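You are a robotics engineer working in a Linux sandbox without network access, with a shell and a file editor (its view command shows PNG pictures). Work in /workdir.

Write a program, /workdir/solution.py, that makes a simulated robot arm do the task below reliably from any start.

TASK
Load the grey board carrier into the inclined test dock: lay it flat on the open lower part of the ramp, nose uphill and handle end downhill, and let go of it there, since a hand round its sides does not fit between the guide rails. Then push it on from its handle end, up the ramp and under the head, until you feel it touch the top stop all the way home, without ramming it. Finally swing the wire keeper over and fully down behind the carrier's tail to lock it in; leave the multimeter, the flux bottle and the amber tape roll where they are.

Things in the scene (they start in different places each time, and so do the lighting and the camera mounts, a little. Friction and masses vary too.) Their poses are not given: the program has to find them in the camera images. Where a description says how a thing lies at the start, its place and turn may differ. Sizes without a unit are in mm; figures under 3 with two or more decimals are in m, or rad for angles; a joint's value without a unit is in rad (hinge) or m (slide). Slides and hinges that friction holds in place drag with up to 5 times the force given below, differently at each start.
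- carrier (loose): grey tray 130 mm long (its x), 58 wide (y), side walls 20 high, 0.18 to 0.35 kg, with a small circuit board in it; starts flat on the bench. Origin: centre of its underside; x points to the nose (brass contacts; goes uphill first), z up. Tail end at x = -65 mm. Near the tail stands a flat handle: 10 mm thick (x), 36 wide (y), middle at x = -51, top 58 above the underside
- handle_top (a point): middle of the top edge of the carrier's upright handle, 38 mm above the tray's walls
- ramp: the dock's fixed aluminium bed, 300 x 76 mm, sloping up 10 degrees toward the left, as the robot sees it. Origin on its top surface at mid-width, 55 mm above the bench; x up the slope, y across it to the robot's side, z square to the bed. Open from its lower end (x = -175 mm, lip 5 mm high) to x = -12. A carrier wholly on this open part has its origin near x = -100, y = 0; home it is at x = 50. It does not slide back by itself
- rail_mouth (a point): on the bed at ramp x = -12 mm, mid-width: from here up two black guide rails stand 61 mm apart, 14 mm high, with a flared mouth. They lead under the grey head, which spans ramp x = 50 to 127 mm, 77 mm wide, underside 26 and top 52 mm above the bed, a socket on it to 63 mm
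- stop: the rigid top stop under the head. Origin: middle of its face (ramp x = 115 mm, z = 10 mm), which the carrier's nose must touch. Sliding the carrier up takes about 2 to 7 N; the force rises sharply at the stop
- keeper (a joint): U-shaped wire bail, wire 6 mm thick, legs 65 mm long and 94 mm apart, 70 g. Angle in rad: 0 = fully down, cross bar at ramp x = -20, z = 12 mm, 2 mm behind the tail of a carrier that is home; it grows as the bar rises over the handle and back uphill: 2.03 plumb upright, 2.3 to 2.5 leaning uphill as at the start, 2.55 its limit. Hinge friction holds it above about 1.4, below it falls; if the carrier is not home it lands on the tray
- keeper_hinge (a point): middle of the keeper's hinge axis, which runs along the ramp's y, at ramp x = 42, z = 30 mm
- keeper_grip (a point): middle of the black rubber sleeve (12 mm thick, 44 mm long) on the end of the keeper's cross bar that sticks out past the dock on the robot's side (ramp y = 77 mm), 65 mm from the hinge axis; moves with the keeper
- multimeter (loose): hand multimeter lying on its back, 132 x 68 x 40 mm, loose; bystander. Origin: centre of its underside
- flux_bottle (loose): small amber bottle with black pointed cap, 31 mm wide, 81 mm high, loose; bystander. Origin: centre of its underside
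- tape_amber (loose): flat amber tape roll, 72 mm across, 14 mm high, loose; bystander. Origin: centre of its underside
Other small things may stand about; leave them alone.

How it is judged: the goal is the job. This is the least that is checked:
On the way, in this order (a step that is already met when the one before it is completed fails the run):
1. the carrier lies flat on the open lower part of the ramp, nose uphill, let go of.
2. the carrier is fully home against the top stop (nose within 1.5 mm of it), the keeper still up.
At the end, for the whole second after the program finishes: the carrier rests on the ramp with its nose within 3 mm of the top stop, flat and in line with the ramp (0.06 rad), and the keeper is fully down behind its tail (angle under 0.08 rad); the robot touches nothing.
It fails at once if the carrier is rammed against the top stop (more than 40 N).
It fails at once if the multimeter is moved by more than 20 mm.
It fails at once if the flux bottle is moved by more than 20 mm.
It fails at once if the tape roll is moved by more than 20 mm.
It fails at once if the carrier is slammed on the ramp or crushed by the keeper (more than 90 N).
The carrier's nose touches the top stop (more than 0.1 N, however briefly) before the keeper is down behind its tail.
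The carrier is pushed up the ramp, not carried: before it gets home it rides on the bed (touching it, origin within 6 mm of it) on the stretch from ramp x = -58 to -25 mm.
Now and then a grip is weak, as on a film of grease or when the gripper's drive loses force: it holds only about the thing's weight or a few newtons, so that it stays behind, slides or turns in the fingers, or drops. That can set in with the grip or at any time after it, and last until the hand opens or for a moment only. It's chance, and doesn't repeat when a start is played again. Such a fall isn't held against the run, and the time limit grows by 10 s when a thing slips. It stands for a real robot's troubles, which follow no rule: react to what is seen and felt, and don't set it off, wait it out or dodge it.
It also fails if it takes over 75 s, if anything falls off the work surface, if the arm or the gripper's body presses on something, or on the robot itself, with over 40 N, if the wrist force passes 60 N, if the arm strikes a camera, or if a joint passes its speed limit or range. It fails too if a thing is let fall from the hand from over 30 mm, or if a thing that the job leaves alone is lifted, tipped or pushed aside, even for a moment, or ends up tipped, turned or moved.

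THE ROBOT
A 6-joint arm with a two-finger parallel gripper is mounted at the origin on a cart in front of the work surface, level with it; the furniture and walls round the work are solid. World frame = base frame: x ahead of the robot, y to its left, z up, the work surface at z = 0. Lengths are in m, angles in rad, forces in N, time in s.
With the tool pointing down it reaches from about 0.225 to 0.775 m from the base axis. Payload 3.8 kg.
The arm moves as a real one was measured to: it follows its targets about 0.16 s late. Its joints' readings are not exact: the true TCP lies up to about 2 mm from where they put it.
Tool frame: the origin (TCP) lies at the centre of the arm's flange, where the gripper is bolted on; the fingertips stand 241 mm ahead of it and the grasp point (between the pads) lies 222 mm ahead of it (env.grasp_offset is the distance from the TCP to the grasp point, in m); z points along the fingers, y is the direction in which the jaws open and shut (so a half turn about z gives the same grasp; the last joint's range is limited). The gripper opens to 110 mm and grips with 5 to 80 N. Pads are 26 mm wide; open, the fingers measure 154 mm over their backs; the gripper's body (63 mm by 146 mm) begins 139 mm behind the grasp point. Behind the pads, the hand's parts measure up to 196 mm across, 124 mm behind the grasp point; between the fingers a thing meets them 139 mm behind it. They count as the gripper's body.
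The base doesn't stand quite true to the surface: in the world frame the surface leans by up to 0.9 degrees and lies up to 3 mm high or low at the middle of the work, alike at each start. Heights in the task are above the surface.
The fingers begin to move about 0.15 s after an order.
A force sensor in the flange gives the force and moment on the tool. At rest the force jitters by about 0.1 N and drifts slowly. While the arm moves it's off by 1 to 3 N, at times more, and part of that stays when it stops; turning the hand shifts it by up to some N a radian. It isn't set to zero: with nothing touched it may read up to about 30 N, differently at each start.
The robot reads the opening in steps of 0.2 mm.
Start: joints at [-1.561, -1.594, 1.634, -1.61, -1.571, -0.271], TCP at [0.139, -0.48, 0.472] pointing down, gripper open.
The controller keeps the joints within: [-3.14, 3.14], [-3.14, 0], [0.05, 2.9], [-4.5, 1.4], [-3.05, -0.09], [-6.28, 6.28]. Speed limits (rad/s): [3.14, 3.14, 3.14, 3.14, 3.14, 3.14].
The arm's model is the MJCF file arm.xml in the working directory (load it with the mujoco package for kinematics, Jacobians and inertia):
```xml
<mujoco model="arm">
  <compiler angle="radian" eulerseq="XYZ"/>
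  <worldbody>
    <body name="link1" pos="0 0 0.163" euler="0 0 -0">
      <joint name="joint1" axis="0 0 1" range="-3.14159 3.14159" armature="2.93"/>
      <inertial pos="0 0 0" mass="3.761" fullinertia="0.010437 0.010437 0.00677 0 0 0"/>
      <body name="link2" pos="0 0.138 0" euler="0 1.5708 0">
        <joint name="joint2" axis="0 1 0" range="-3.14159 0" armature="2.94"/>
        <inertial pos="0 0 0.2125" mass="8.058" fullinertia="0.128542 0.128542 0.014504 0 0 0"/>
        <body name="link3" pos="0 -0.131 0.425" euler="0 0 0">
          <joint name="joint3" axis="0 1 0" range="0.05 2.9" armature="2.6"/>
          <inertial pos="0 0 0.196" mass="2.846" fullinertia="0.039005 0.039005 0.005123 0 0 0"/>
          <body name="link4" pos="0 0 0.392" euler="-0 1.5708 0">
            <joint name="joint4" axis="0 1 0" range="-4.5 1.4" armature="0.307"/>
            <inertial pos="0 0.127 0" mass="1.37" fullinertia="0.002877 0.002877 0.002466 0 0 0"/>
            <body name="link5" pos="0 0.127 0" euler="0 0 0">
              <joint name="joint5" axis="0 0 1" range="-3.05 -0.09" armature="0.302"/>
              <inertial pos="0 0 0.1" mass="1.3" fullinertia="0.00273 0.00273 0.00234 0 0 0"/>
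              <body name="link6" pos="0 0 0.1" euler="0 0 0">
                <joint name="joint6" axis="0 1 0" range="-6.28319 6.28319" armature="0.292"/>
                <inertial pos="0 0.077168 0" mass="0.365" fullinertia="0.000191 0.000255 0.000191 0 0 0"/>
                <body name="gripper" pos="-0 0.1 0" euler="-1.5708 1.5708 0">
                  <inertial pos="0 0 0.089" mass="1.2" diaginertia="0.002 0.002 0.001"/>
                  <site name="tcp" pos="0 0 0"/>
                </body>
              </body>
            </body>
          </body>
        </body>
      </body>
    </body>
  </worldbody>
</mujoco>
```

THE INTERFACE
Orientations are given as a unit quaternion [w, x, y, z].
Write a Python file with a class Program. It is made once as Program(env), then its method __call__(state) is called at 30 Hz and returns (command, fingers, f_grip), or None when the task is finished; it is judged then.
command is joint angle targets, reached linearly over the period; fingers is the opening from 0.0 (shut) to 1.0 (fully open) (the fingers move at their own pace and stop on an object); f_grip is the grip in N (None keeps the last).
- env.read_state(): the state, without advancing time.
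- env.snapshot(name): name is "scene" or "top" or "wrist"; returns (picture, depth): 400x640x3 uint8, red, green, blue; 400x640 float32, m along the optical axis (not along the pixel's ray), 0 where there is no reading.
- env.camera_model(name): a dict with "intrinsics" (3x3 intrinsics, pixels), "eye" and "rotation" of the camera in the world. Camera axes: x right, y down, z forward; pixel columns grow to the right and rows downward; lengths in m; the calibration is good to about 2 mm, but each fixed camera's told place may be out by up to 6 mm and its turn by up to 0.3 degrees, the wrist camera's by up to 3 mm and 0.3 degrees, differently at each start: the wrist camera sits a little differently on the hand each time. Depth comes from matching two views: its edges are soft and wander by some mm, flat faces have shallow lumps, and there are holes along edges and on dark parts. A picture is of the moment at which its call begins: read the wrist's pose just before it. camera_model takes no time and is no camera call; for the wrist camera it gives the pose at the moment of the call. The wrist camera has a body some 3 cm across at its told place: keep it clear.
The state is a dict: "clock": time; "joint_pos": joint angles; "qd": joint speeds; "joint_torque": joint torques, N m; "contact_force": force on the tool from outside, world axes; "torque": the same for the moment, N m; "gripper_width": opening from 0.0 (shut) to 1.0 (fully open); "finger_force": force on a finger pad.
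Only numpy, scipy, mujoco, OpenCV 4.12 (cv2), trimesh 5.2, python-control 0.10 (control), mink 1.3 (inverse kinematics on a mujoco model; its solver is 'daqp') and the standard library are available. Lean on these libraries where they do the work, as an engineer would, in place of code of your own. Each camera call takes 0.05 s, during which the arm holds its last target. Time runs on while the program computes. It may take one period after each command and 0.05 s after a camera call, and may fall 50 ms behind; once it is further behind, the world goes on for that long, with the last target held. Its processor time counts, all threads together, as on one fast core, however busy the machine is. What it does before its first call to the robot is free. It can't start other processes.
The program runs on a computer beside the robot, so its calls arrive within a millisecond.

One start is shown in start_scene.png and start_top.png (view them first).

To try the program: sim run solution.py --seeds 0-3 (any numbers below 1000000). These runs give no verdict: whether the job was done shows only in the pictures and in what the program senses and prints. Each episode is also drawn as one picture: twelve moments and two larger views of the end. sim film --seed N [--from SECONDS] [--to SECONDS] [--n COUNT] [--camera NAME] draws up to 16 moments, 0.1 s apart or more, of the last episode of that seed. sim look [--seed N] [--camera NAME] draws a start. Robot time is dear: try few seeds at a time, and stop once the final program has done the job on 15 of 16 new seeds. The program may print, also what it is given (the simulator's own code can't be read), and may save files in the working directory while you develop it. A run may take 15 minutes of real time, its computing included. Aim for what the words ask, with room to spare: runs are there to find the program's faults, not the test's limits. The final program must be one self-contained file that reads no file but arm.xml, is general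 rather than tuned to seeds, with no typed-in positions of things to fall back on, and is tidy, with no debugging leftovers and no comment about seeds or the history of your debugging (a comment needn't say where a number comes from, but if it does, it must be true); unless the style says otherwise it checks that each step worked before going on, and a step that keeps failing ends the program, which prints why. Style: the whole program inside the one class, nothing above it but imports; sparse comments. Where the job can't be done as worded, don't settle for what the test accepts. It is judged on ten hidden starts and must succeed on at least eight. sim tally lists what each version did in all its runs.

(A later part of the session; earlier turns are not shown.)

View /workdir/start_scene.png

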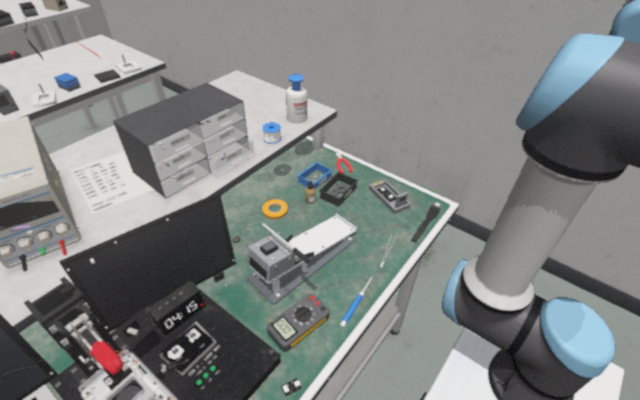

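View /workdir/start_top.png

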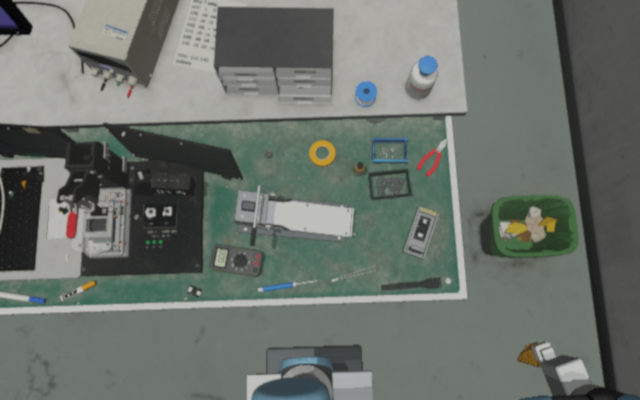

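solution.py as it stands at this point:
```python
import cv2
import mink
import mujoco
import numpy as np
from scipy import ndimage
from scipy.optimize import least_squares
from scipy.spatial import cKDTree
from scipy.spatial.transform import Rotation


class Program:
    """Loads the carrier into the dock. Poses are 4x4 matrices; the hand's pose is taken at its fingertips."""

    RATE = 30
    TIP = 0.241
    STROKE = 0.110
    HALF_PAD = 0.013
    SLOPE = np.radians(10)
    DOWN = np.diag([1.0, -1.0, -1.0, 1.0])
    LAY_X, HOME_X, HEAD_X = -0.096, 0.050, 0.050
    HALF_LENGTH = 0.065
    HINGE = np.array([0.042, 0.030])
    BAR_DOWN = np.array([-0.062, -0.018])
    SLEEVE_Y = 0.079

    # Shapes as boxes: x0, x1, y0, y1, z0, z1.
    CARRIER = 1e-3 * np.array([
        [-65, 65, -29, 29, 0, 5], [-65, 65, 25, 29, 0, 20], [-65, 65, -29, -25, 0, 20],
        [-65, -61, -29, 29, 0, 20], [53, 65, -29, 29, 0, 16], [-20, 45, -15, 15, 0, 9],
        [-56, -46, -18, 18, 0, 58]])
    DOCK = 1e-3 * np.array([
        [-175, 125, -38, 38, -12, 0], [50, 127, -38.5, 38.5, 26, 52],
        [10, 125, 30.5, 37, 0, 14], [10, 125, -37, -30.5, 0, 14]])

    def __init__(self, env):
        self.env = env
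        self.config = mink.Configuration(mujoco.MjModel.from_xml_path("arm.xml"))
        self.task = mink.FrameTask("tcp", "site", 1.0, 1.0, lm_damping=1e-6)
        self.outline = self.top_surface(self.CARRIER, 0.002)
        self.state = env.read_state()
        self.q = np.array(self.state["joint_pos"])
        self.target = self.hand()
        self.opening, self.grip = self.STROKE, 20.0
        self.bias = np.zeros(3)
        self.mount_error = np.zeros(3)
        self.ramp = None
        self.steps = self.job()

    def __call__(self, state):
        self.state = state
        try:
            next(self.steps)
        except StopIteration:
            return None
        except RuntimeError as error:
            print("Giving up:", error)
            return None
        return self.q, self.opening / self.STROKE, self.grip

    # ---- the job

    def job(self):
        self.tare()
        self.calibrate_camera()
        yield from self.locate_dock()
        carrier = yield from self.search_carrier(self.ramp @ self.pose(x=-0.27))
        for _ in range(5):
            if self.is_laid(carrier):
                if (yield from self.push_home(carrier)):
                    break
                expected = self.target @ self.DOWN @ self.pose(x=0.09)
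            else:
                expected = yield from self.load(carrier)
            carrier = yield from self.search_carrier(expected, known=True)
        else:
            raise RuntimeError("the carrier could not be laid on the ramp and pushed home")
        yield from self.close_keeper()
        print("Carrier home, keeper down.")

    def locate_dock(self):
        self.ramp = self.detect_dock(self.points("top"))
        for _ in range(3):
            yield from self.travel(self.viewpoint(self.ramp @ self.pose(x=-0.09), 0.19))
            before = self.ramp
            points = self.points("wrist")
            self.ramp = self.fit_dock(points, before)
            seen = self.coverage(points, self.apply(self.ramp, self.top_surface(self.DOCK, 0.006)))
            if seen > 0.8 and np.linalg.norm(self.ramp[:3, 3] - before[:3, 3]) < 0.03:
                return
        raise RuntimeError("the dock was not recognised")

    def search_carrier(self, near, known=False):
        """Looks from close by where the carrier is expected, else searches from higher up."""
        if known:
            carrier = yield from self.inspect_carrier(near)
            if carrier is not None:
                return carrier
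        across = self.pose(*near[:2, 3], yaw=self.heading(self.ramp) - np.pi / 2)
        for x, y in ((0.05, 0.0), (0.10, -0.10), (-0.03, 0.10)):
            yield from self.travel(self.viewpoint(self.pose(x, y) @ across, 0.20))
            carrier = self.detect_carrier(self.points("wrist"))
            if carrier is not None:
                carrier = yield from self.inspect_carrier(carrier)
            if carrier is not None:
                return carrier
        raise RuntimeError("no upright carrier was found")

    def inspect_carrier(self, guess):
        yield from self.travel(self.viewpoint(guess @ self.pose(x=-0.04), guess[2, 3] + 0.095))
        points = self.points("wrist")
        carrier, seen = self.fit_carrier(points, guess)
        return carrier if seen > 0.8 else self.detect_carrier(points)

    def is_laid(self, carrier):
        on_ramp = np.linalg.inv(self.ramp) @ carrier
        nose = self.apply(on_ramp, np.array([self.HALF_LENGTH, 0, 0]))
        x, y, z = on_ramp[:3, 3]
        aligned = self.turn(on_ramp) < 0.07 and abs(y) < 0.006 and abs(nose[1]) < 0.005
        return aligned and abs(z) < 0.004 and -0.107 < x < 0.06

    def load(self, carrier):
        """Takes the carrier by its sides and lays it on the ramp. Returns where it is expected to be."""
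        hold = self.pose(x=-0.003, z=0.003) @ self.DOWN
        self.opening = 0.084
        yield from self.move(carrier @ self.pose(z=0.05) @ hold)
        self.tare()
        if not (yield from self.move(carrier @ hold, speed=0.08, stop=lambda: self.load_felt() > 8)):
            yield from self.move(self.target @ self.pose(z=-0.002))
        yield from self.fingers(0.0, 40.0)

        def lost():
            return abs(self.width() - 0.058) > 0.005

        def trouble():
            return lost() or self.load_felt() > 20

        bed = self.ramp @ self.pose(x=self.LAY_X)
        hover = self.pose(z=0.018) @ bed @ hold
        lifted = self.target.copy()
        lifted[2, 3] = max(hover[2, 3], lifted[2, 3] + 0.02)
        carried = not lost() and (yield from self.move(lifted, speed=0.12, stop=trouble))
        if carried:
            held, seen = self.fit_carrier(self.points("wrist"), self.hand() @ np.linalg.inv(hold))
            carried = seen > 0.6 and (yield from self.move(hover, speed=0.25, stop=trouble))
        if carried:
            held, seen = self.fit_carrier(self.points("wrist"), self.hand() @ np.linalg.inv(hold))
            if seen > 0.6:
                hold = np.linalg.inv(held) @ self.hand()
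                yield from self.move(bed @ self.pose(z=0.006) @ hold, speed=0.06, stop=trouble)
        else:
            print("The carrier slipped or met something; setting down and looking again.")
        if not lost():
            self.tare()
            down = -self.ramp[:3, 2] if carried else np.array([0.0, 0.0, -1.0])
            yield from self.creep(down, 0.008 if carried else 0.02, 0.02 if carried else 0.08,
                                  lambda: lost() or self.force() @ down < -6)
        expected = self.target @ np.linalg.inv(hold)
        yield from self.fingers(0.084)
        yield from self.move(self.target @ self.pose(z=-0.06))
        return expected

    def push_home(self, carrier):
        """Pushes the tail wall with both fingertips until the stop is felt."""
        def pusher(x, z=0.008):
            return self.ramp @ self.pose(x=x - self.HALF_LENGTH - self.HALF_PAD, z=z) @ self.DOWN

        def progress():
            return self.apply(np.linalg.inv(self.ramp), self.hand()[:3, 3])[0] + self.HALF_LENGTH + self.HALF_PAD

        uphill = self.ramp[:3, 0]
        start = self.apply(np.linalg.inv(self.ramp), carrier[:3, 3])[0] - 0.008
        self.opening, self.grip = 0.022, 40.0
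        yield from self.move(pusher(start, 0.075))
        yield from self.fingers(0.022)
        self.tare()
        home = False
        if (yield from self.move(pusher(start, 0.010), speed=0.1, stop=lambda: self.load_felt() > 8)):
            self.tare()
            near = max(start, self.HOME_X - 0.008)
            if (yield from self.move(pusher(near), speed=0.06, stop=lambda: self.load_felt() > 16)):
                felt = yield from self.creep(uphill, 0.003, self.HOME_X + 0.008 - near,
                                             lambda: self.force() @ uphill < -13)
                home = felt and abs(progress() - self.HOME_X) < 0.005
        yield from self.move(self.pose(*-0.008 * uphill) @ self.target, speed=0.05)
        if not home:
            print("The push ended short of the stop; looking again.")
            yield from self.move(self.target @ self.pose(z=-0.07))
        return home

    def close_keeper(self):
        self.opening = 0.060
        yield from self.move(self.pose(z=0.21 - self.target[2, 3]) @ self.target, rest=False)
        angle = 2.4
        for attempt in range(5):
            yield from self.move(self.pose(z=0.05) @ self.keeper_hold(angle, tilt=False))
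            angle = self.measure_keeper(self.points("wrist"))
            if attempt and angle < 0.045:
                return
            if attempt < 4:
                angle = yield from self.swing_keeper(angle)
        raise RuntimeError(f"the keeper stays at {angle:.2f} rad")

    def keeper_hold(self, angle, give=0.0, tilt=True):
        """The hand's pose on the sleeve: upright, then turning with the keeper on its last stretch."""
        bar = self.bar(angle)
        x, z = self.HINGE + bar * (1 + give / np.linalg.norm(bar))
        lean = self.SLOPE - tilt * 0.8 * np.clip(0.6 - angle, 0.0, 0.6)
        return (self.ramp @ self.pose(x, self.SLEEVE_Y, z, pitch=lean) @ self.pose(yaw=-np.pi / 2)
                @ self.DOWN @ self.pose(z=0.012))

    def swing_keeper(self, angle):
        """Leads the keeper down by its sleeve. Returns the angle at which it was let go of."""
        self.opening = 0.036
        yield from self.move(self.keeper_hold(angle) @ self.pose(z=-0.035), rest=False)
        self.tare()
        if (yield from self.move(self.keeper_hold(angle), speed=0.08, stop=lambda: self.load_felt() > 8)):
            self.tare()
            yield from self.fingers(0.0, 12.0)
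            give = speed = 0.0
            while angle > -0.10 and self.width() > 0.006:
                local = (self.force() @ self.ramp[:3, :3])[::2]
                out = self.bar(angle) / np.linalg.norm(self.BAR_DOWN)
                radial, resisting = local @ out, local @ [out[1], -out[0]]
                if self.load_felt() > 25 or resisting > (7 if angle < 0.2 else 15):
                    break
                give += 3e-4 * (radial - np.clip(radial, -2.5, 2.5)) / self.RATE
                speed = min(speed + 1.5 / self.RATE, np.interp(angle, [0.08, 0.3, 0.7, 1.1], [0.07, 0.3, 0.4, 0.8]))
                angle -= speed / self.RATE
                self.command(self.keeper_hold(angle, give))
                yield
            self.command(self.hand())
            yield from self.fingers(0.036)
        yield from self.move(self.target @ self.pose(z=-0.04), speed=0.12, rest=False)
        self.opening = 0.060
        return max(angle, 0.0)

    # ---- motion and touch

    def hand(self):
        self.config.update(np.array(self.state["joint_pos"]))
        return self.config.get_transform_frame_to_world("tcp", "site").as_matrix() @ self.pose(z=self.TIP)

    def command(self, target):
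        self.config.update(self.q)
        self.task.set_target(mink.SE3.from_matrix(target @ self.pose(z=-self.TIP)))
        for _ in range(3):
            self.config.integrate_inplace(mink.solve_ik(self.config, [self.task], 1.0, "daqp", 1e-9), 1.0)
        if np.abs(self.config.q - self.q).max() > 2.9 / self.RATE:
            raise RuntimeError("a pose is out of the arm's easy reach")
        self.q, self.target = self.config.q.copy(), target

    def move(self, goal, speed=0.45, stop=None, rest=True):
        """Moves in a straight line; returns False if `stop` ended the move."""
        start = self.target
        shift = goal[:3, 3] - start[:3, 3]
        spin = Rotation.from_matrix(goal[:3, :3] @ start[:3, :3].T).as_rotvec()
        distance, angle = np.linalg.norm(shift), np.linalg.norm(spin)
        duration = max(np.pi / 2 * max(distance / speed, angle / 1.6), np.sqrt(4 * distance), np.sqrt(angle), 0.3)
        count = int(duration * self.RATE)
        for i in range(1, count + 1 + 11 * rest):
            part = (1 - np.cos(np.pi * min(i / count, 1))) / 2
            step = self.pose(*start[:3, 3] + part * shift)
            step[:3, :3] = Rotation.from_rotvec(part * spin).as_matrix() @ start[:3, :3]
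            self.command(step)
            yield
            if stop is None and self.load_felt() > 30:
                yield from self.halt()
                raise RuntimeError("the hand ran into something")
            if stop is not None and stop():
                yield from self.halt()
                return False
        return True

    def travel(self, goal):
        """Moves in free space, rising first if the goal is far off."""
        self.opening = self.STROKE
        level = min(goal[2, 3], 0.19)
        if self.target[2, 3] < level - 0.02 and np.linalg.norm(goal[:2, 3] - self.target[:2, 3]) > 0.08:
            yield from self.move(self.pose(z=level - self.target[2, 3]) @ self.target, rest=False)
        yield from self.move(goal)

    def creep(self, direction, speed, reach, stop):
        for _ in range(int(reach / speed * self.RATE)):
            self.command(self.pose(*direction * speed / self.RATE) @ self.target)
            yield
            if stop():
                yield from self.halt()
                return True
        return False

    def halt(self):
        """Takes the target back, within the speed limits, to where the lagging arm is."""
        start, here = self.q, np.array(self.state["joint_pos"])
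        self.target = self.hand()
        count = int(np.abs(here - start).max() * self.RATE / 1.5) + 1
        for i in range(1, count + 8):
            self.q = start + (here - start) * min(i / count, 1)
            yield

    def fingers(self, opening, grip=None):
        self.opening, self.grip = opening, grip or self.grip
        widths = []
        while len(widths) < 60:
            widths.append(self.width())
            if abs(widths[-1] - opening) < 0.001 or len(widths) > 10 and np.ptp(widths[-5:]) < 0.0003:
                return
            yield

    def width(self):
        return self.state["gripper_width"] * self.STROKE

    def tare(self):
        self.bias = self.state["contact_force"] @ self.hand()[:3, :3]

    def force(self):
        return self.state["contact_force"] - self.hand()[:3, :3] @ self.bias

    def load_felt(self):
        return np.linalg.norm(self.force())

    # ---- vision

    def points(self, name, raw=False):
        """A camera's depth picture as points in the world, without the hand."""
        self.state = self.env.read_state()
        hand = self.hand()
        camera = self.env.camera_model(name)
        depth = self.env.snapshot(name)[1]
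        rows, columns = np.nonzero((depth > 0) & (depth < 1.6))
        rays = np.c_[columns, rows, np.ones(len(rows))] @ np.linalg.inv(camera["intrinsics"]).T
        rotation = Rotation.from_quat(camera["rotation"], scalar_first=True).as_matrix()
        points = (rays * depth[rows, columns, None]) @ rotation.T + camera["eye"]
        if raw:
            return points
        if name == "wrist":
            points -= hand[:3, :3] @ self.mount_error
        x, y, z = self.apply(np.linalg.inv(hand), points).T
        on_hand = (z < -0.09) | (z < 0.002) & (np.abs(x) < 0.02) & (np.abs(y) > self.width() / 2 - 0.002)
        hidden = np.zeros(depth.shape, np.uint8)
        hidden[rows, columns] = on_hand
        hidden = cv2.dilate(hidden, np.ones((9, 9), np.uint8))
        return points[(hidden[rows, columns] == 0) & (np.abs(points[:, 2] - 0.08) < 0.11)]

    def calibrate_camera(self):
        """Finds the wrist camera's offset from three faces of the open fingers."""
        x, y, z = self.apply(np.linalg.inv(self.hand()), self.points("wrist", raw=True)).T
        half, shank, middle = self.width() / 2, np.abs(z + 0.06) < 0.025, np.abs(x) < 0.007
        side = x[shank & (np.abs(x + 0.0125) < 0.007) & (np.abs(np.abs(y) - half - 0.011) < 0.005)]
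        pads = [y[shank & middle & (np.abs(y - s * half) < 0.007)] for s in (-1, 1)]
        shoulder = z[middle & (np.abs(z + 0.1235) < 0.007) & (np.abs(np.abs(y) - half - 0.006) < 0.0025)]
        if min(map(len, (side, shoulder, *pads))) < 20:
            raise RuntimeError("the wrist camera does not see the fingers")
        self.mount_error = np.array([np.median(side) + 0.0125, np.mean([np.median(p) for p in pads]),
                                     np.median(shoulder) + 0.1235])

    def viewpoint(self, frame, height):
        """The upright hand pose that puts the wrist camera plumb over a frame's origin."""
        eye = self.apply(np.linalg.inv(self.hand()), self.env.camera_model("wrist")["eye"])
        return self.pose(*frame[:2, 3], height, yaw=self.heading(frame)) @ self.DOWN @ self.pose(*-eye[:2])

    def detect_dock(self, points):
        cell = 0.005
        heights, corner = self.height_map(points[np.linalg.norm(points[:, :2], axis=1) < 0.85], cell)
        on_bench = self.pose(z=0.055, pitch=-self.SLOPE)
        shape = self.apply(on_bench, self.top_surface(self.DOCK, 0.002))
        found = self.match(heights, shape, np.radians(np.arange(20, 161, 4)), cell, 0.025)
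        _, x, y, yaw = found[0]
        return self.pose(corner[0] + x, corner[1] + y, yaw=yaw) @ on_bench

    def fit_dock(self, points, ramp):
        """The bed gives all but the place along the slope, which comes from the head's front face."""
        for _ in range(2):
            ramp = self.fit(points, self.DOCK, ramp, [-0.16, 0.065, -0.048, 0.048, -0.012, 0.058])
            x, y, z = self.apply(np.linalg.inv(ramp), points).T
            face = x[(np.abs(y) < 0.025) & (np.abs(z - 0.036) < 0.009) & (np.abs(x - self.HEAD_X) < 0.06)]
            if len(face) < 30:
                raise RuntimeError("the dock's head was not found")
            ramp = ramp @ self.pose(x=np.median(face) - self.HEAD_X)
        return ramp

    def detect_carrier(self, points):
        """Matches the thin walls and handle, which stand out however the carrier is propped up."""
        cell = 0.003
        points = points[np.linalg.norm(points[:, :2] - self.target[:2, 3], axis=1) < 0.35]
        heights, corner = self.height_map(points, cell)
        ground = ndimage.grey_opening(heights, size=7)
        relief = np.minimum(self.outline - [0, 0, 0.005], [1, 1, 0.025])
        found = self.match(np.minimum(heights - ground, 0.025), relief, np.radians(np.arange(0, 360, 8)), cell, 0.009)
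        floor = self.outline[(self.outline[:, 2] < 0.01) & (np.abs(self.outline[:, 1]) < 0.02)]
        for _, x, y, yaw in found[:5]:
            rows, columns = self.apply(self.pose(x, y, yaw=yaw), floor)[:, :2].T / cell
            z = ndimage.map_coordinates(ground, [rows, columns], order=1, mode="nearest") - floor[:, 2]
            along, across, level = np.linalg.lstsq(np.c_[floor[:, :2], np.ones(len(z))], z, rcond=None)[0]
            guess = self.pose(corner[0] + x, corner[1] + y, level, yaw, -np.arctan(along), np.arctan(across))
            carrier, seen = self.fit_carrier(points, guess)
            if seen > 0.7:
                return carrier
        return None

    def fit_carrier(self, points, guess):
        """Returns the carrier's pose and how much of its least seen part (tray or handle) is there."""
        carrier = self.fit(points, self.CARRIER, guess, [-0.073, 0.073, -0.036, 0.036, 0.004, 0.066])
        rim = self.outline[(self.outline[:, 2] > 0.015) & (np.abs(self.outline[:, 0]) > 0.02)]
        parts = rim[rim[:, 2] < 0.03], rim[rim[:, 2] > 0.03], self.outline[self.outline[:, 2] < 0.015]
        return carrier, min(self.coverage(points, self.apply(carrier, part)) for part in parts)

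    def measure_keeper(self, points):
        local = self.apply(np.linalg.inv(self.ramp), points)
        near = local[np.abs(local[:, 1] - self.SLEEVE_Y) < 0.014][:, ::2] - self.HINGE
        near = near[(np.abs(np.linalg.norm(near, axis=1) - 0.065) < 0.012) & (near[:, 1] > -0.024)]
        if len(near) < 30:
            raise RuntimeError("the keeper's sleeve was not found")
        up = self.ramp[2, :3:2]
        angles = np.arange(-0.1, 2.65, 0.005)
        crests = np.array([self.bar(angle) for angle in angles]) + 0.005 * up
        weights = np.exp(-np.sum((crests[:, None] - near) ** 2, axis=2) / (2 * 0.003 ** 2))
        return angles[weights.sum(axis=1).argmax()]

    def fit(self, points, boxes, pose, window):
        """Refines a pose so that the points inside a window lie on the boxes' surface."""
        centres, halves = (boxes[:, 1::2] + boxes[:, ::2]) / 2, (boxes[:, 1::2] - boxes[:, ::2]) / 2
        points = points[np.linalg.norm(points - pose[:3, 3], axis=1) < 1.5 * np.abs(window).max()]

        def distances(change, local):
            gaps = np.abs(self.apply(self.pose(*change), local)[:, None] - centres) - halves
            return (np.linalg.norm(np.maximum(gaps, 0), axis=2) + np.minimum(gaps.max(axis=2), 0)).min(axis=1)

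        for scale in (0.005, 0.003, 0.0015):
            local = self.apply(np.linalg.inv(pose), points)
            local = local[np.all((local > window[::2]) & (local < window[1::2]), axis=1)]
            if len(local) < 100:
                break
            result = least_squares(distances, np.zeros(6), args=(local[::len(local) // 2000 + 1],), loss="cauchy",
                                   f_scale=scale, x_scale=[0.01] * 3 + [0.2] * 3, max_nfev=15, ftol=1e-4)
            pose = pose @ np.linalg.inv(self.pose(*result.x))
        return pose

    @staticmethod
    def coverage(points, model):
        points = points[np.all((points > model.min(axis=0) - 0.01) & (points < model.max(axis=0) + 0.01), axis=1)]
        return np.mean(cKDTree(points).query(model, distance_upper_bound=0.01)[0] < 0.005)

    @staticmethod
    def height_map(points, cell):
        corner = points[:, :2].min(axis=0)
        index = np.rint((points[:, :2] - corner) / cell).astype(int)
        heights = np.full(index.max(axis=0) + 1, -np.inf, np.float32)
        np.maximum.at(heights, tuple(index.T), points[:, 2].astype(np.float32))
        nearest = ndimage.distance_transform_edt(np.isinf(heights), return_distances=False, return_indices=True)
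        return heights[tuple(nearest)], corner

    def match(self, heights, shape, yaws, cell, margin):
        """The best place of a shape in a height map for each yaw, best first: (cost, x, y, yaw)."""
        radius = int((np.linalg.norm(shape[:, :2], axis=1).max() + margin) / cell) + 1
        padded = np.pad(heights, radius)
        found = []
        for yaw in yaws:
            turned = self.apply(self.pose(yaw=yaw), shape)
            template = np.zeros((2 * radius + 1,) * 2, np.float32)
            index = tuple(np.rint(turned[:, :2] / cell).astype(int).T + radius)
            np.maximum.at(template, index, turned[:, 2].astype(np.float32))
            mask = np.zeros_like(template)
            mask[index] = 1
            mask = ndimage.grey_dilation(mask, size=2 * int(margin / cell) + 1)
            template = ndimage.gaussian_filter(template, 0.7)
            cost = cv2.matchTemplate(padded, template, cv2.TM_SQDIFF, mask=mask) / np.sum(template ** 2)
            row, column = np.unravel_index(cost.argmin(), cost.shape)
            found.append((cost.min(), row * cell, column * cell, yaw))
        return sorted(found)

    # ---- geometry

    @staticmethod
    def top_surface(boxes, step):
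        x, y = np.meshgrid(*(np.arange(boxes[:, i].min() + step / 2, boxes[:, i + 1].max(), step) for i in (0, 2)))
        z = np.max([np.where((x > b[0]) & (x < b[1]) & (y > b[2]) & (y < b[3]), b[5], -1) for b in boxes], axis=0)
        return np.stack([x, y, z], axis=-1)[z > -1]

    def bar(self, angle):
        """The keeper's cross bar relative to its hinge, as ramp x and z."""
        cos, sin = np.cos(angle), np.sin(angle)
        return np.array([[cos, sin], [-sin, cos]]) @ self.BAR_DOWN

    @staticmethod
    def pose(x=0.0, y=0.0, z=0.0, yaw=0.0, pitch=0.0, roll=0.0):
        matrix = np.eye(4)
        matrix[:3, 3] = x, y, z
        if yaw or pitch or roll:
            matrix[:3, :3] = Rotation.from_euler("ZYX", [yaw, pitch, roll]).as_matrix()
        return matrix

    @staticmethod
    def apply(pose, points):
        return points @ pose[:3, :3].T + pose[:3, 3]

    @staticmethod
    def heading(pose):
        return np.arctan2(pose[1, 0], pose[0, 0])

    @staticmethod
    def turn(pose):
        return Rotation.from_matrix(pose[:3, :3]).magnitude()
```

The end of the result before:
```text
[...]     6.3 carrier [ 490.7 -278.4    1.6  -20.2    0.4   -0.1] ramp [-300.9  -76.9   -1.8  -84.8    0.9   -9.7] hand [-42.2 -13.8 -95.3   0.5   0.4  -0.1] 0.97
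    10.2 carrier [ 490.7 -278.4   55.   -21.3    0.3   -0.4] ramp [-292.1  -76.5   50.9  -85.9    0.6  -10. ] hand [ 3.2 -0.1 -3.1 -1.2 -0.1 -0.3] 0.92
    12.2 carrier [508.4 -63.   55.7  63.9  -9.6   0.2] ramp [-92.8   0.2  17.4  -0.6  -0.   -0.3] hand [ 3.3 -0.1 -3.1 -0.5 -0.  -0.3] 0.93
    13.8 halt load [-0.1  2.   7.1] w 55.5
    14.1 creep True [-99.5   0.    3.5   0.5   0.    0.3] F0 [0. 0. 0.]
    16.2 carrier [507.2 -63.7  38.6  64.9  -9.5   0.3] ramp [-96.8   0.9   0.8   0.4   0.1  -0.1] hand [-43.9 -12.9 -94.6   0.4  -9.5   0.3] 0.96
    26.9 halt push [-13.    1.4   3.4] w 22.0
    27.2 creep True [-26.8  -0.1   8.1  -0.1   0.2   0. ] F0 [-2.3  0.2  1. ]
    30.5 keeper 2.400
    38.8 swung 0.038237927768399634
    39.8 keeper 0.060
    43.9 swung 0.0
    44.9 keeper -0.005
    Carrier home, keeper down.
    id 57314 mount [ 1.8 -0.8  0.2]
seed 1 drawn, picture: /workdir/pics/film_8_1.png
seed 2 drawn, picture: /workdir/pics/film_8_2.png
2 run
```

```bash
cd /workdir; cat > pl.py <<'E'
import sys,pickle,numpy as np
import matplotlib;matplotlib.use('Agg');import matplotlib.pyplot as plt
ids=sys.argv[1:];fig,ax=plt.subplots(len(ids),3,figsize=(20,4*len(ids)),squeeze=False)
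for i,n in enumerate(ids):
    d=pickle.load(open(f'data/r{n}.pkl','rb'));R=d['ramp']
    for j,ph in enumerate(('load','push','swing')):
        L=[l for l in d['log'] if l[1]==ph]
        if not L: continue
        t=[l[0] for l in L];F=np.array([l[4] for l in L])@R[:3,:3];a=ax[i,j]
        a.plot(t,F);a.plot(t,[l[5]*200 for l in L],'k');a.plot(t,[l[6]/4 for l in L],'m');a.grid();a.set_title(n+ph)
        P=(np.array([l[2][:3,3] for l in L])-R[:3,3])@R[:3,:3];a.plot(t,P[:,2]*100,'c:')
plt.tight_layout();plt.savefig('m.png',dpi=85)
E
python pl.py 49860 57314
```

View /workdir/m.png

View /workdir/pics/film_8_1.png

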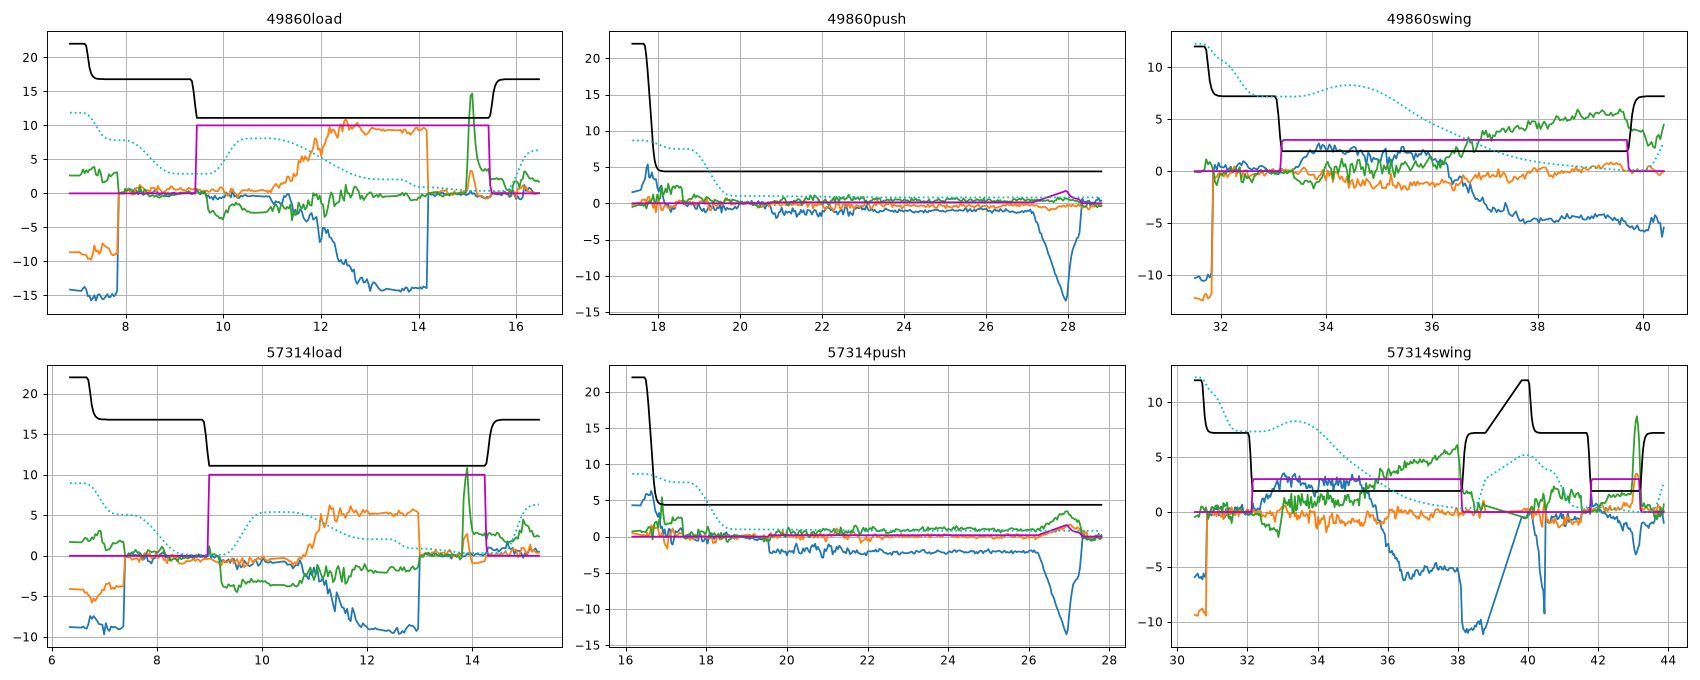

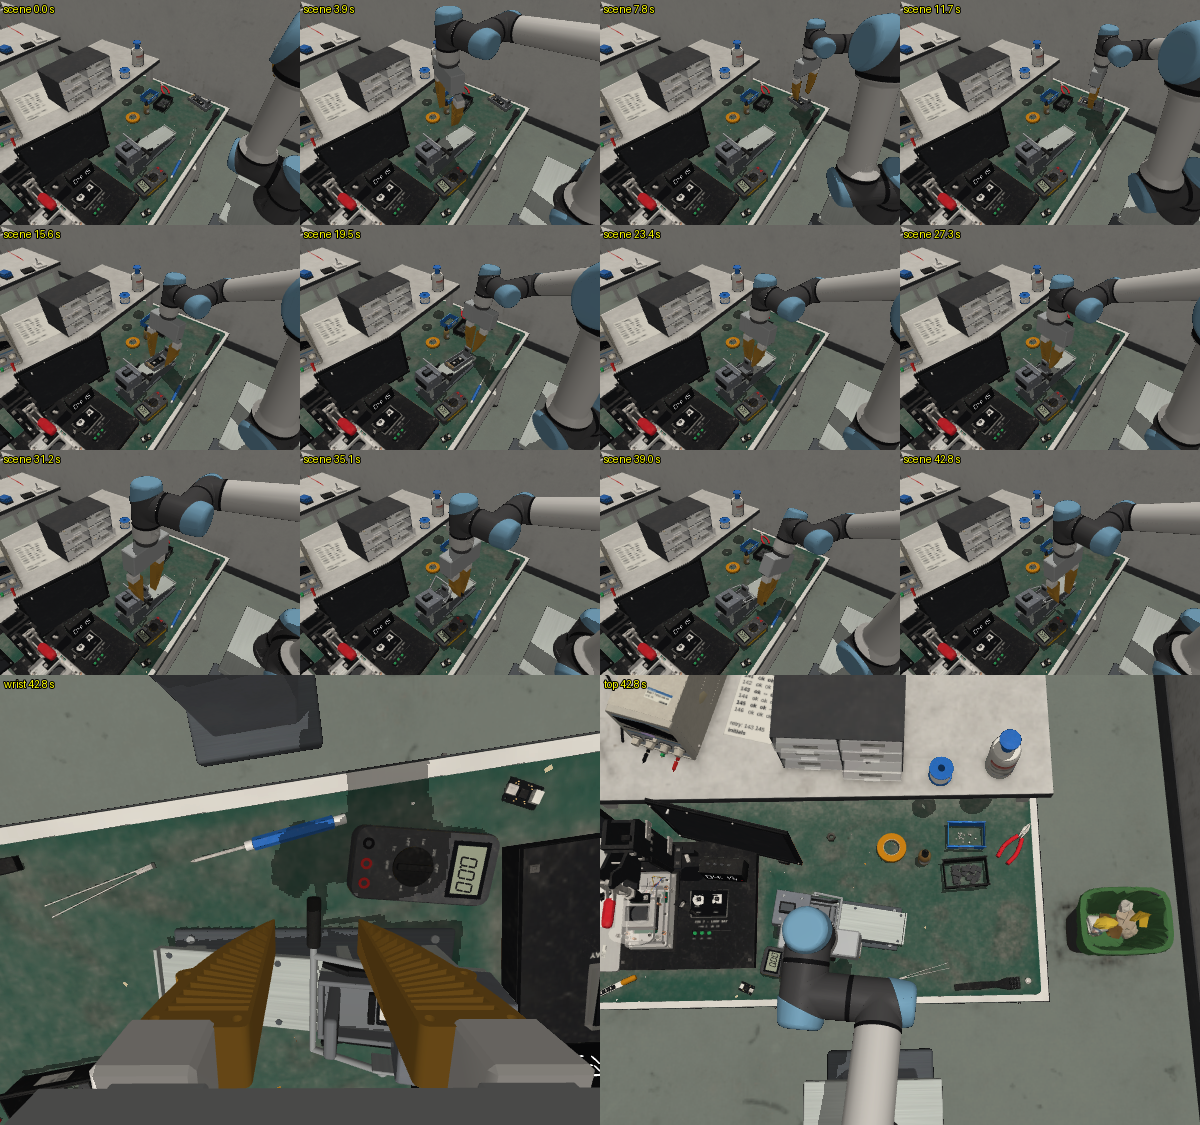

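```bash
cd /workdir; cat > ed.py <<'E'
s=open('solution.py').read()
def rep(a,b):
    global s
    assert s.count(a)==1,a
    s=s.replace(a,b)
def save(): open('solution.py','w').write(s); open('dev.py','w').write(s+open('wrap.txt').read())
E
python - <<'E'
from ed import *
rep('''self.state["contact_force"] @ self.hand()[:3, :3]''','''np.array(self.state["contact_force"])''')
rep('''self.state["contact_force"] - self.hand()[:3, :3] @ self.bias''','''self.state["contact_force"] - self.bias''')
rep('''abs(self.width() - 0.058) > 0.005''','''abs(self.width() - 0.057) > 0.005''')
rep('''self.load_felt() > 20''','''self.load_felt() > 25''')
rep('''self.creep(uphill, 0.003,''','''self.creep(uphill, 0.005,''')
rep('''np.clip(0.6 - angle, 0.0, 0.6)''','''np.clip(0.7 - angle, 0.0, 0.55)''')
rep('''            give = speed = 0.0
            while angle > -0.10 and self.width() > 0.006:
                local = (self.force() @ self.ramp[:3, :3])[::2]
                out = self.bar(angle) / np.linalg.norm(self.BAR_DOWN)
                radial, resisting = local @ out, local @ [out[1], -out[0]]
                if self.load_felt() > 25 or resisting > (7 if angle < 0.2 else 15):
                    break
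                give += 3e-4 * (radial - np.clip(radial, -2.5, 2.5)) / self.RATE
                speed = min(speed + 1.5 / self.RATE, np.interp(angle, [0.08, 0.3, 0.7, 1.1], [0.07, 0.3, 0.4, 0.8]))
                angle -= speed / self.RATE
                self.command(self.keeper_hold(angle, give))
                yield
            self.command(self.hand())
''','''            give = speed = 0.0
            while angle > 0.12 and self.width() > 0.006 and self.load_felt() < 18:
                radial = (self.force() @ self.ramp[:3, :3])[::2] @ self.bar(angle) / np.linalg.norm(self.BAR_DOWN)
                give += 5e-4 * (radial - np.clip(radial, -3, 3)) / self.RATE
                speed = min(speed + 1.5 / self.RATE, np.interp(angle, [0.12, 0.3, 0.7, 1.1], [0.15, 0.5, 0.5, 0.9]))
                angle -= speed / self.RATE
                self.command(self.keeper_hold(angle, give))
                yield
            yield from self.move(self.target, rest=False)
            if angle <= 0.12:
                self.tare()
                x, z = self.bar(0.05) / np.linalg.norm(self.BAR_DOWN)
                down = self.ramp[:3, :3] @ [-z, 0, x]
                yield from self.creep(down, 0.008, 0.016, lambda: self.force() @ down < -5)
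                angle = 0.0
''')
rep("return max(angle, 0.0)","return angle")
rep('''        self.opening = 0.060
        yield from self.move(self.pose(z=0.21''','''        self.opening = 0.060
        yield from self.move(self.pose(z=0.21''')
save()
E
sim run dev.py --seeds 2-9
```

```text
seed 2: ran (39.94 s, 1.24 s of it while the program computed)
  peaks (forces smoothed over 0.04 s; joint_speed as a share of its limit): {'wrist_N': 13.54, 'joint_speed': 0.61}
  printed:
    2.9 dock [549.2  22.1  54.   64.4  -9.6   0.4] coarse [14.7 -5.8 -1.4 -0.4]
    5.0 carrier [ 490.3 -277.9    1.8  -20.3    0.5   -0.2] ramp [-300.6  -76.4   -1.6  -84.9    0.9   -9.8] hand [ -51.3  -65.1 -198.2    5.2    0.5   -0.2] 0.96
    6.4 carrier [ 490.8 -278.2    1.6  -20.2    0.3    0.3] ramp [-300.7  -76.9   -1.8  -84.8    0.8   -9.3] hand [-42.  -13.8 -95.3   0.1   0.3   0.3] 0.97
    10.3 carrier [ 490.7 -278.5   54.9  -20.8    0.3   -0.4] ramp [-292.2  -76.6   50.8  -85.4    0.7  -10. ] hand [ 3.2 -0.5 -3.2 -0.6 -0.1 -0.7] 0.93
    12.3 carrier [508.3 -63.   55.6  64.   -9.6  -0.1] ramp [-92.8   0.3  17.4  -0.4  -0.   -0.5] hand [ 3.4 -0.  -3.2 -0.4 -0.  -0.6] 0.93
    14.0 halt load [0.1 2.8 7.9] w 55.5
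    14.3 creep True [-99.5   0.    3.5   0.4   0.    0.6] F0 [0. 0. 0.]
    16.3 carrier [507.1 -63.6  38.6  65.   -9.5   0.6] ramp [-96.7   1.    0.7   0.5   0.1   0.3] hand [-43.8 -12.7 -94.6   0.5  -9.5   0.6] 0.96
    25.6 halt push [-13.4   1.1   3.6] w 22.0
    25.8 creep True [-26.8  -0.1   8.1  -0.1   0.3   0. ] F0 [-2.1 -0.1  1. ]
    29.2 keeper 2.405
    36.5 halt swing [-2.5  2.2  6.2] w 9.6
    36.7 creep True [-16.1  78.7  -2.2 -90.   -0.1  15.2] F0 [0. 0. 0.]
    37.6 swung 0.0
    38.6 keeper -0.005
    Carrier home, keeper down.
    id 57314 mount [ 1.8 -0.8  0.2]
seed 3: ran (39.9 s, 1.17 s of it while the program computed)
  peaks (forces smoothed over 0.04 s; joint_speed as a share of its limit): {'wrist_N': 13.71, 'joint_speed': 0.61}
  printed:
    2.8 dock [566.2   3.4  54.5  70.5  -9.7   0.1] coarse [ 4.9 -1.8 -0.3 -2.4]
    4.9 carrier [ 446.  -304.3    3.2  -18.6    0.7   -1. ] ramp [-334.1   10.4    5.1  -89.2    0.8  -10.7] hand [-140.   -94.4 -196.8    0.9    0.7   -1. ] 0.94
    6.4 carrier [ 446.5 -305.     2.4  -18.     0.3   -0.1] ramp [-334.7    9.7    4.4  -88.5    0.4   -9.8] hand [-41.9 -14.2 -95.9   0.6   0.3  -0.1] 0.97
    10.3 carrier [ 446.3 -305.2   55.1  -18.5    0.2   -0.4] ramp [-326.1   10.    56.4  -89.     0.3  -10.1] hand [ 3.  -0.4 -3.3 -0.5 -0.1 -0.4] 0.94
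    12.3 carrier [534.4 -86.   55.7  69.9  -9.8  -0.1] ramp [-93.3   0.1  17.2  -0.6  -0.1  -0.3] hand [ 2.8 -0.2 -3.3 -0.6 -0.1 -0.3] 0.94
    14.0 halt load [0.  2.4 8.4] w 55.4
    14.3 creep True [-99.    0.2   3.7   0.6   0.1   0.3] F0 [0. 0. 0.]
    16.3 carrier [534.2 -86.1  39.1  70.8  -9.6  -0.1] ramp [-96.3   0.2   0.8   0.4   0.2  -0.1] hand [-43.4 -13.6 -94.4   0.4  -9.5  -0.1] 0.96
    25.5 halt push [-14.    0.7   1.6] w 22.0
    25.8 creep True [-27.2  -0.1   8.1  -0.1   0.3   0. ] F0 [-2.3 -0.2  0.5]
    29.1 keeper 2.285
    36.4 halt swing [-2.5  2.5  5.5] w 9.6
    36.7 creep True [-16.3  79.   -3.9 -90.    0.   15.1] F0 [0. 0. 0.]
    37.5 swung 0.0
    38.5 keeper 0.010
    Carrier home, keeper down.
    id 57753 mount [-0.6 -0.4 -1.6]
seed 4: ran (40.56 s, 1.09 s of it while the program computed)
  peaks (forces smoothed over 0.04 s; joint_speed as a share of its limit): {'wrist_N': 13.92, 'joint_speed': 0.61}
  printed:
    2.9 dock [549.6  47.5  54.4  64.9  -9.7   0.2] coarse [ 9.4  6.9 -1.  -0.8]
    5.0 carrier [ 489.9 -367.4    2.7    9.7    0.9   -0.4] ramp [-404.  -122.3   17.1  -55.7    6.3   -8.5] hand [  -5.5 -169.8 -197.2   34.8    0.9   -0.4] 0.93
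    6.5 carrier [ 491.6 -368.2    2.1    9.3    0.1   -0.3] ramp [-404.1 -124.1   16.5  -56.     5.5   -8.4] hand [-41.  -14.9 -95.7  -0.3   0.1  -0.3] 0.97
    10.4 carrier [ 491.3 -368.1   55.     9.1    0.4   -0.2] ramp [-395.1 -123.6   68.6  -56.2    5.7   -8.3] hand [ 2.8  0.1 -3.3 -0.2  0.2  0.1] 0.93
    12.9 carrier [509.1 -38.3  55.7  64.6  -9.4   0.3] ramp [-93.3   0.2  17.3  -0.2   0.3   0.1] hand [ 2.7  0.  -3.2 -0.2  0.3  0.1] 0.93
    14.6 halt load [ 0.2  2.8 10. ] w 55.5
    14.8 creep True [-98.9  -0.1   3.7   0.2  -0.3  -0.1] F0 [0. 0. 0.]
    16.9 carrier [508.9 -38.6  38.9  64.8  -9.5   0.1] ramp [-96.5   0.3   0.8  -0.1   0.2  -0. ] hand [-43.6 -13.5 -94.6  -0.1  -9.5   0.1] 0.97
    26.0 halt push [-13.3   1.4   3.7] w 22.0
    26.2 creep True [-28.   -0.1   8.   -0.1   0.3   0. ] F0 [-2.2  0.2  0.8]
    29.6 keeper 2.310
    37.1 halt swing [-3.5  2.   5.1] w 9.6
    37.3 creep True [-16.5  78.9  -5.3 -90.   -0.   15.1] F0 [0. 0. 0.]
    38.2 swung 0.0
    39.2 keeper 0.005
    Carrier home, keeper down.
    id 51661 mount [-1.2 -0.4  2. ]
seed 5: ran (46.34 s, 1.52 s of it while the program computed)
  peaks (forces smoothed over 0.04 s; joint_speed as a share of its limit): {'wrist_N': 13.62, 'joint_speed': 0.61}
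  printed:
    2.9 dock [542.6  45.6  53.2  60.1  -9.6   0.2] coarse [ 9.7  2.   0.2 -0.1]
    5.0 carrier [ 473.7 -226.7    0.7   26.6    0.7    0.5] ramp [-275.4  -76.1   -6.4  -34.     8.6   -5.1] hand [ -49.8  -42.8 -199.3   56.5    0.7    0.5] 0.96
    6.7 carrier [ 473.5 -227.5    0.9   26.8    0.5    0. ] ramp [-276.2  -76.3   -6.1  -33.8    8.3   -5.5] hand [-43.1 -14.3 -94.9   0.2   0.5   0. ] 0.97
    9.8 halt load [-0.3  0.5  0.9] w 47.1
    The carrier slipped or met something; setting down and looking again.
    12.3 carrier [ 475.5 -227.3   16.1   23.9   -5.9    4.3] ramp [-272.4  -77.9    8.7  -36.     1.7   -1.6] hand [-40.5 -14.3 -96.   -2.8  -5.9   4.3] 0.00
    12.3 carrier [ 473.2 -227.1    0.8   26.5    0.7   -0.2] ramp [-275.9  -75.9   -6.3  -34.1    8.5   -5.8] hand [ -42.4  -13.1 -111.3   -0.3    0.7   -0.2] 0.97
    16.5 carrier [ 473.5 -226.9   54.4   26.3    0.4    0.1] ramp [-266.7  -75.8   46.6  -34.2    8.2   -5.4] hand [ 3.4 -0.2 -2.9 -0.2 -0.3  0.3] 0.94
    18.2 carrier [495.2 -36.2  55.2  59.6  -9.8   0.7] ramp [-92.9   0.4  17.7  -0.5  -0.2   0.4] hand [ 3.3  0.1 -2.8 -0.5 -0.3  0.4] 0.94
    19.8 halt load [-0.3  1.5  6.3] w 54.5
    20.1 creep True [-99.5   0.    3.4   0.5   0.3  -0.3] F0 [0. 0. 0.]
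    22.2 carrier [494.2 -37.   38.   60.4  -9.5   0.3] ramp [-96.9   0.7   1.    0.3   0.1   0.1] hand [-43.9 -13.  -94.7   0.3  -9.5   0.3] 0.94
    31.7 halt push [-13.4   0.1   2.4] w 22.0
    32.0 creep True [-25.8  -0.4   8.   -0.1   0.3  -0. ] F0 [-1.9  0.3  1.7]
    35.3 keeper 2.350
    42.9 halt swing [-4.2  3.4  5.8] w 8.9
    43.1 creep True [-16.   78.5  -4.9 -90.   -0.1  15.2] F0 [0. 0. 0.]
    44.0 swung 0.0
    45.0 keeper 0.010
    Carrier home, keeper down.
    id 51404 mount [-2.4 -1.2  1.4]
seed 6: ran (39.86 s, 1.12 s of it while the program computed)
  peaks (forces smoothed over 0.04 s; joint_speed as a share of its limit): {'wrist_N': 14.61, 'joint_speed': 0.61}
  printed:
    2.9 dock [562.3  23.1  54.5  64.7  -9.7   0.2] coarse [14.1 -2.5 -1.9 -4.6]
    4.9 carrier [ 497.5 -283.7    2.5    9.8    0.9   -0.5] ramp [-309.5  -72.7    0.7  -55.4    6.2   -8.7] hand [ -55.   -74.  -197.4   35.1    0.9   -0.5] 0.96
    6.4 carrier [ 498.3 -283.8    1.9    9.9    0.4   -0.3] ramp [-309.3  -73.5    0.   -55.3    5.8   -8.4] hand [-41.8 -14.  -95.7   0.1   0.4  -0.3] 0.97
    10.2 carrier [ 498.  -284.2   55.1    9.6    0.3   -0.3] ramp [-300.7  -73.1   52.5  -55.5    5.6   -8.5] hand [ 2.7 -0.4 -3.3 -0.3 -0.1 -0. ] 0.93
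    12.1 carrier [521.6 -62.7  55.7  64.4  -9.8   0.5] ramp [-93.4   0.1  17.3  -0.2  -0.    0.2] hand [ 2.7 -0.1 -3.3 -0.2 -0.   0.2] 0.93
    13.9 halt load [-0.3  1.3  9.7] w 55.5
    14.1 creep True [-98.8  -0.1   3.6   0.2   0.   -0.2] F0 [0. 0. 0.]
    16.2 carrier [521.3 -62.6  39.   65.2  -9.6   0.2] ramp [-96.2   0.4   0.8   0.6   0.2   0. ] hand [-43.4 -13.3 -94.4   0.6  -9.5   0.2] 0.97
    25.4 halt push [-13.6   1.7   3.4] w 22.0
    25.7 creep True [-27.2  -0.1   8.   -0.1   0.3   0. ] F0 [-1.   0.4 -0.2]
    29.0 keeper 2.425
    36.4 halt swing [-2.4  2.4  5.6] w 9.6
    36.6 creep True [-16.4  78.8  -3.  -90.   -0.   15.2] F0 [0. 0. 0.]
    37.5 swung 0.0
    38.5 keeper 0.000
    Carrier home, keeper down.
    id 70125 mount [-0.4 -1.2 -2.6]
seed 7: ran (40.18 s, 1.15 s of it while the program computed)
  peaks (forces smoothed over 0.04 s; joint_speed as a share of its limit): {'wrist_N': 14.44, 'joint_speed': 0.61}
  printed:
    3.0 dock [546.6  55.2  52.9  67.4  -9.9   0.4] coarse [14.2 -3.4 -0.3  0.6]
    5.1 carrier [ 486.2 -287.8    0.4   17.6    0.5   -0.8] ramp [-343.7  -76.2    6.9  -50.2    6.5   -8.6] hand [ -52.4 -106.7 -199.6   40.2    0.4   -0.8] 0.97
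    6.6 carrier [ 487.1 -287.5    0.6   17.5    0.3   -0. ] ramp [-343.2  -76.9    7.   -50.4    6.3   -7.9] hand [-41.7 -13.8 -94.9  -0.1   0.3  -0. ] 0.97
    10.4 carrier [ 486.8 -287.6   53.9   17.4    0.3    0. ] ramp [-334.2  -76.3   59.6  -50.5    6.3   -7.8] hand [ 2.8 -0.1 -2.7 -0.1  0.   0. ] 0.93
    12.5 carrier [510.1 -32.6  54.5  67.1  -9.9   0.5] ramp [-93.4   0.1  17.9  -0.3  -0.    0. ] hand [ 2.7 -0.2 -2.7 -0.3 -0.   0. ] 0.93
    14.1 halt load [-0.1  3.  10.5] w 55.5
    14.3 creep True [-98.8   0.1   4.    0.3   0.1  -0. ] F0 [0. 0. 0.]
    16.4 carrier [509.7 -32.6  37.7  66.9  -9.7   0.3] ramp [-96.4   0.3   1.3  -0.4   0.2  -0.1] hand [-43.5 -13.3 -95.   -0.4  -9.6   0.3] 0.97
    25.6 halt push [-13.4   1.8   4.6] w 22.0
    25.9 creep True [-27.6  -0.1   8.1  -0.1   0.3   0. ] F0 [-1.6  0.2  0.9]
    29.2 keeper 2.460
    36.7 halt swing [-3.1  2.1  4.4] w 9.6
    37.0 creep True [-16.   78.7  -3.8 -90.   -0.   15.2] F0 [0. 0. 0.]
    37.8 swung 0.0
    38.8 keeper 0.010
    Carrier home, keeper down.
    id 40942 mount [-0.   0.1 -0.6]
seed 8: ran (39.89 s, 1.16 s of it while the program computed)
  peaks (forces smoothed over 0.04 s; joint_speed as a share of its limit): {'wrist_N': 13.13, 'joint_speed': 0.6}
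  printed:
    2.8 dock [547.8 -18.   52.8  76.1  -9.7   0.6] coarse [ 9.8 -4.6  0.6 -0.1]
    4.9 carrier [ 510.  -343.9   -0.    -7.9    0.5   -0. ] ramp [-329.6  -41.6    3.4  -84.1    0.9   -9.7] hand [ -89.4  -85.  -200.     6.     0.5   -0. ] 0.96
    6.3 carrier [ 511.4 -344.4    0.5   -8.4    0.5    0.4] ramp [-329.7  -43.1    3.9  -84.6    0.8   -9.4] hand [-41.1 -14.  -94.6  -0.5   0.5   0.4] 0.99
    10.1 carrier [ 511.7 -344.2   54.    -9.1    0.3   -0.2] ramp [-320.4  -42.8   56.6  -85.3    0.5   -9.9] hand [ 3.3  0.2 -2.7 -0.7 -0.2 -0.6] 0.93
    12.1 carrier [ 524.6 -109.7   54.8   75.8   -9.8    0.3] ramp [-92.8   0.7  18.   -0.3  -0.1  -0.3] hand [ 3.3  0.4 -2.6 -0.3 -0.1 -0.4] 0.93
    13.6 halt load [0.4 1.9 8.3] w 55.5
    13.9 creep True [-99.4  -0.5   3.9   0.3   0.1   0.4] F0 [0. 0. 0.]
    16.0 carrier [ 524.2 -110.9   37.5   76.3   -9.7    0.7] ramp [-97.    0.6   1.1   0.2   0.1   0.1] hand [-44.1 -13.1 -95.2   0.2  -9.6   0.7] 0.97
    25.2 halt push [-13.2  -1.1  -0.6] w 22.0
    25.5 creep True [-26.9  -0.2   8.2  -0.1   0.2  -0. ] F0 [-1.4  0.5  0.2]
    28.8 keeper 2.470
    36.4 halt swing [-3.3  2.   4.6] w 9.6
    36.7 creep True [-15.9  78.5  -4.  -90.   -0.1  15.2] F0 [0. 0. 0.]
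    37.5 swung 0.0
    38.5 keeper 0.005
    Carrier home, keeper down.
    id 44970 mount [ 0.6  0.7 -0.4]
seed 9: ran (41.42 s, 1.28 s of it while the program computed)
  peaks (forces smoothed over 0.04 s; joint_speed as a share of its limit): {'wrist_N': 13.01, 'joint_speed': 0.61}
  printed:
    3.0 dock [543.8  68.2  54.4  75.9  -9.5   0.4] coarse [13.9 -6.4 -1.7  0.1]
    5.2 carrier [ 510.4 -330.3    2.6   19.3    1.     0.1] ramp [-397.8  -64.6   14.4  -57.1    6.    -8.1] hand [ -66.3 -154.2 -197.4   33.4    1.     0.1] 0.96
    6.7 carrier [ 512.  -331.7    2.1   18.6    0.8   -0.1] ramp [-398.8  -66.5   14.1  -57.7    5.6   -8.3] hand [-41.7 -15.6 -95.5  -0.7   0.8  -0.1] 0.97
    10.6 carrier [ 511.9 -331.5   55.1   18.8    0.7   -0.2] ramp [-389.8  -66.    66.4  -57.5    5.5   -8.4] hand [ 3.1  0.  -3.5  0.2 -0.1 -0.2] 0.94
    13.0 carrier [520.7 -22.9  52.6  76.2 -10.1   0.4] ramp [-92.9   0.3  13.7   0.4  -0.6   0.1] hand [ 3.2 -0.  -6.8  0.4 -0.6  0.1] 0.94
    14.9 halt load [0.3 2.8 8. ] w 53.9
    15.1 creep True [-99.3   0.1   6.5  -0.4   0.6  -0.1] F0 [0. 0. 0.]
    17.2 carrier [519.9 -24.   39.   75.8  -9.4   0.5] ramp [-96.4   0.8   0.5  -0.1   0.1   0.1] hand [-43.6 -13.  -94.1  -0.1  -9.4   0.5] 0.97
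    27.1 halt push [-13.   -0.6   2.3] w 22.0
    27.3 creep True [-24.4  -0.5   8.4  -0.1   0.3  -0.1] F0 [-2.7 -0.1  2.3]
    30.6 keeper 2.350
    37.9 halt swing [-1.9  2.6  5.7] w 8.9
    38.2 creep True [-16.2  78.6  -2.6 -90.   -0.1  15.2] F0 [0. 0. 0.]
    39.1 swung 0.0
    40.1 keeper 0.000
    Carrier home, keeper down.
    id 56200 mount [-0.6 -1.6 -1. ]
seed 2 drawn, picture: /workdir/pics/film_16_2.png
seed 3 drawn, picture: /workdir/pics/film_16_3.png
seed 4 drawn, picture: /workdir/pics/film_16_4.png
seed 5 drawn, picture: /workdir/pics/film_16_5.png
seed 6 drawn, picture: /workdir/pics/film_16_6.png
seed 7 drawn, picture: /workdir/pics/film_16_7.png
seed 8 drawn, picture: /workdir/pics/film_16_8.png
seed 9 drawn, picture: /workdir/pics/film_16_9.png
8 run
```

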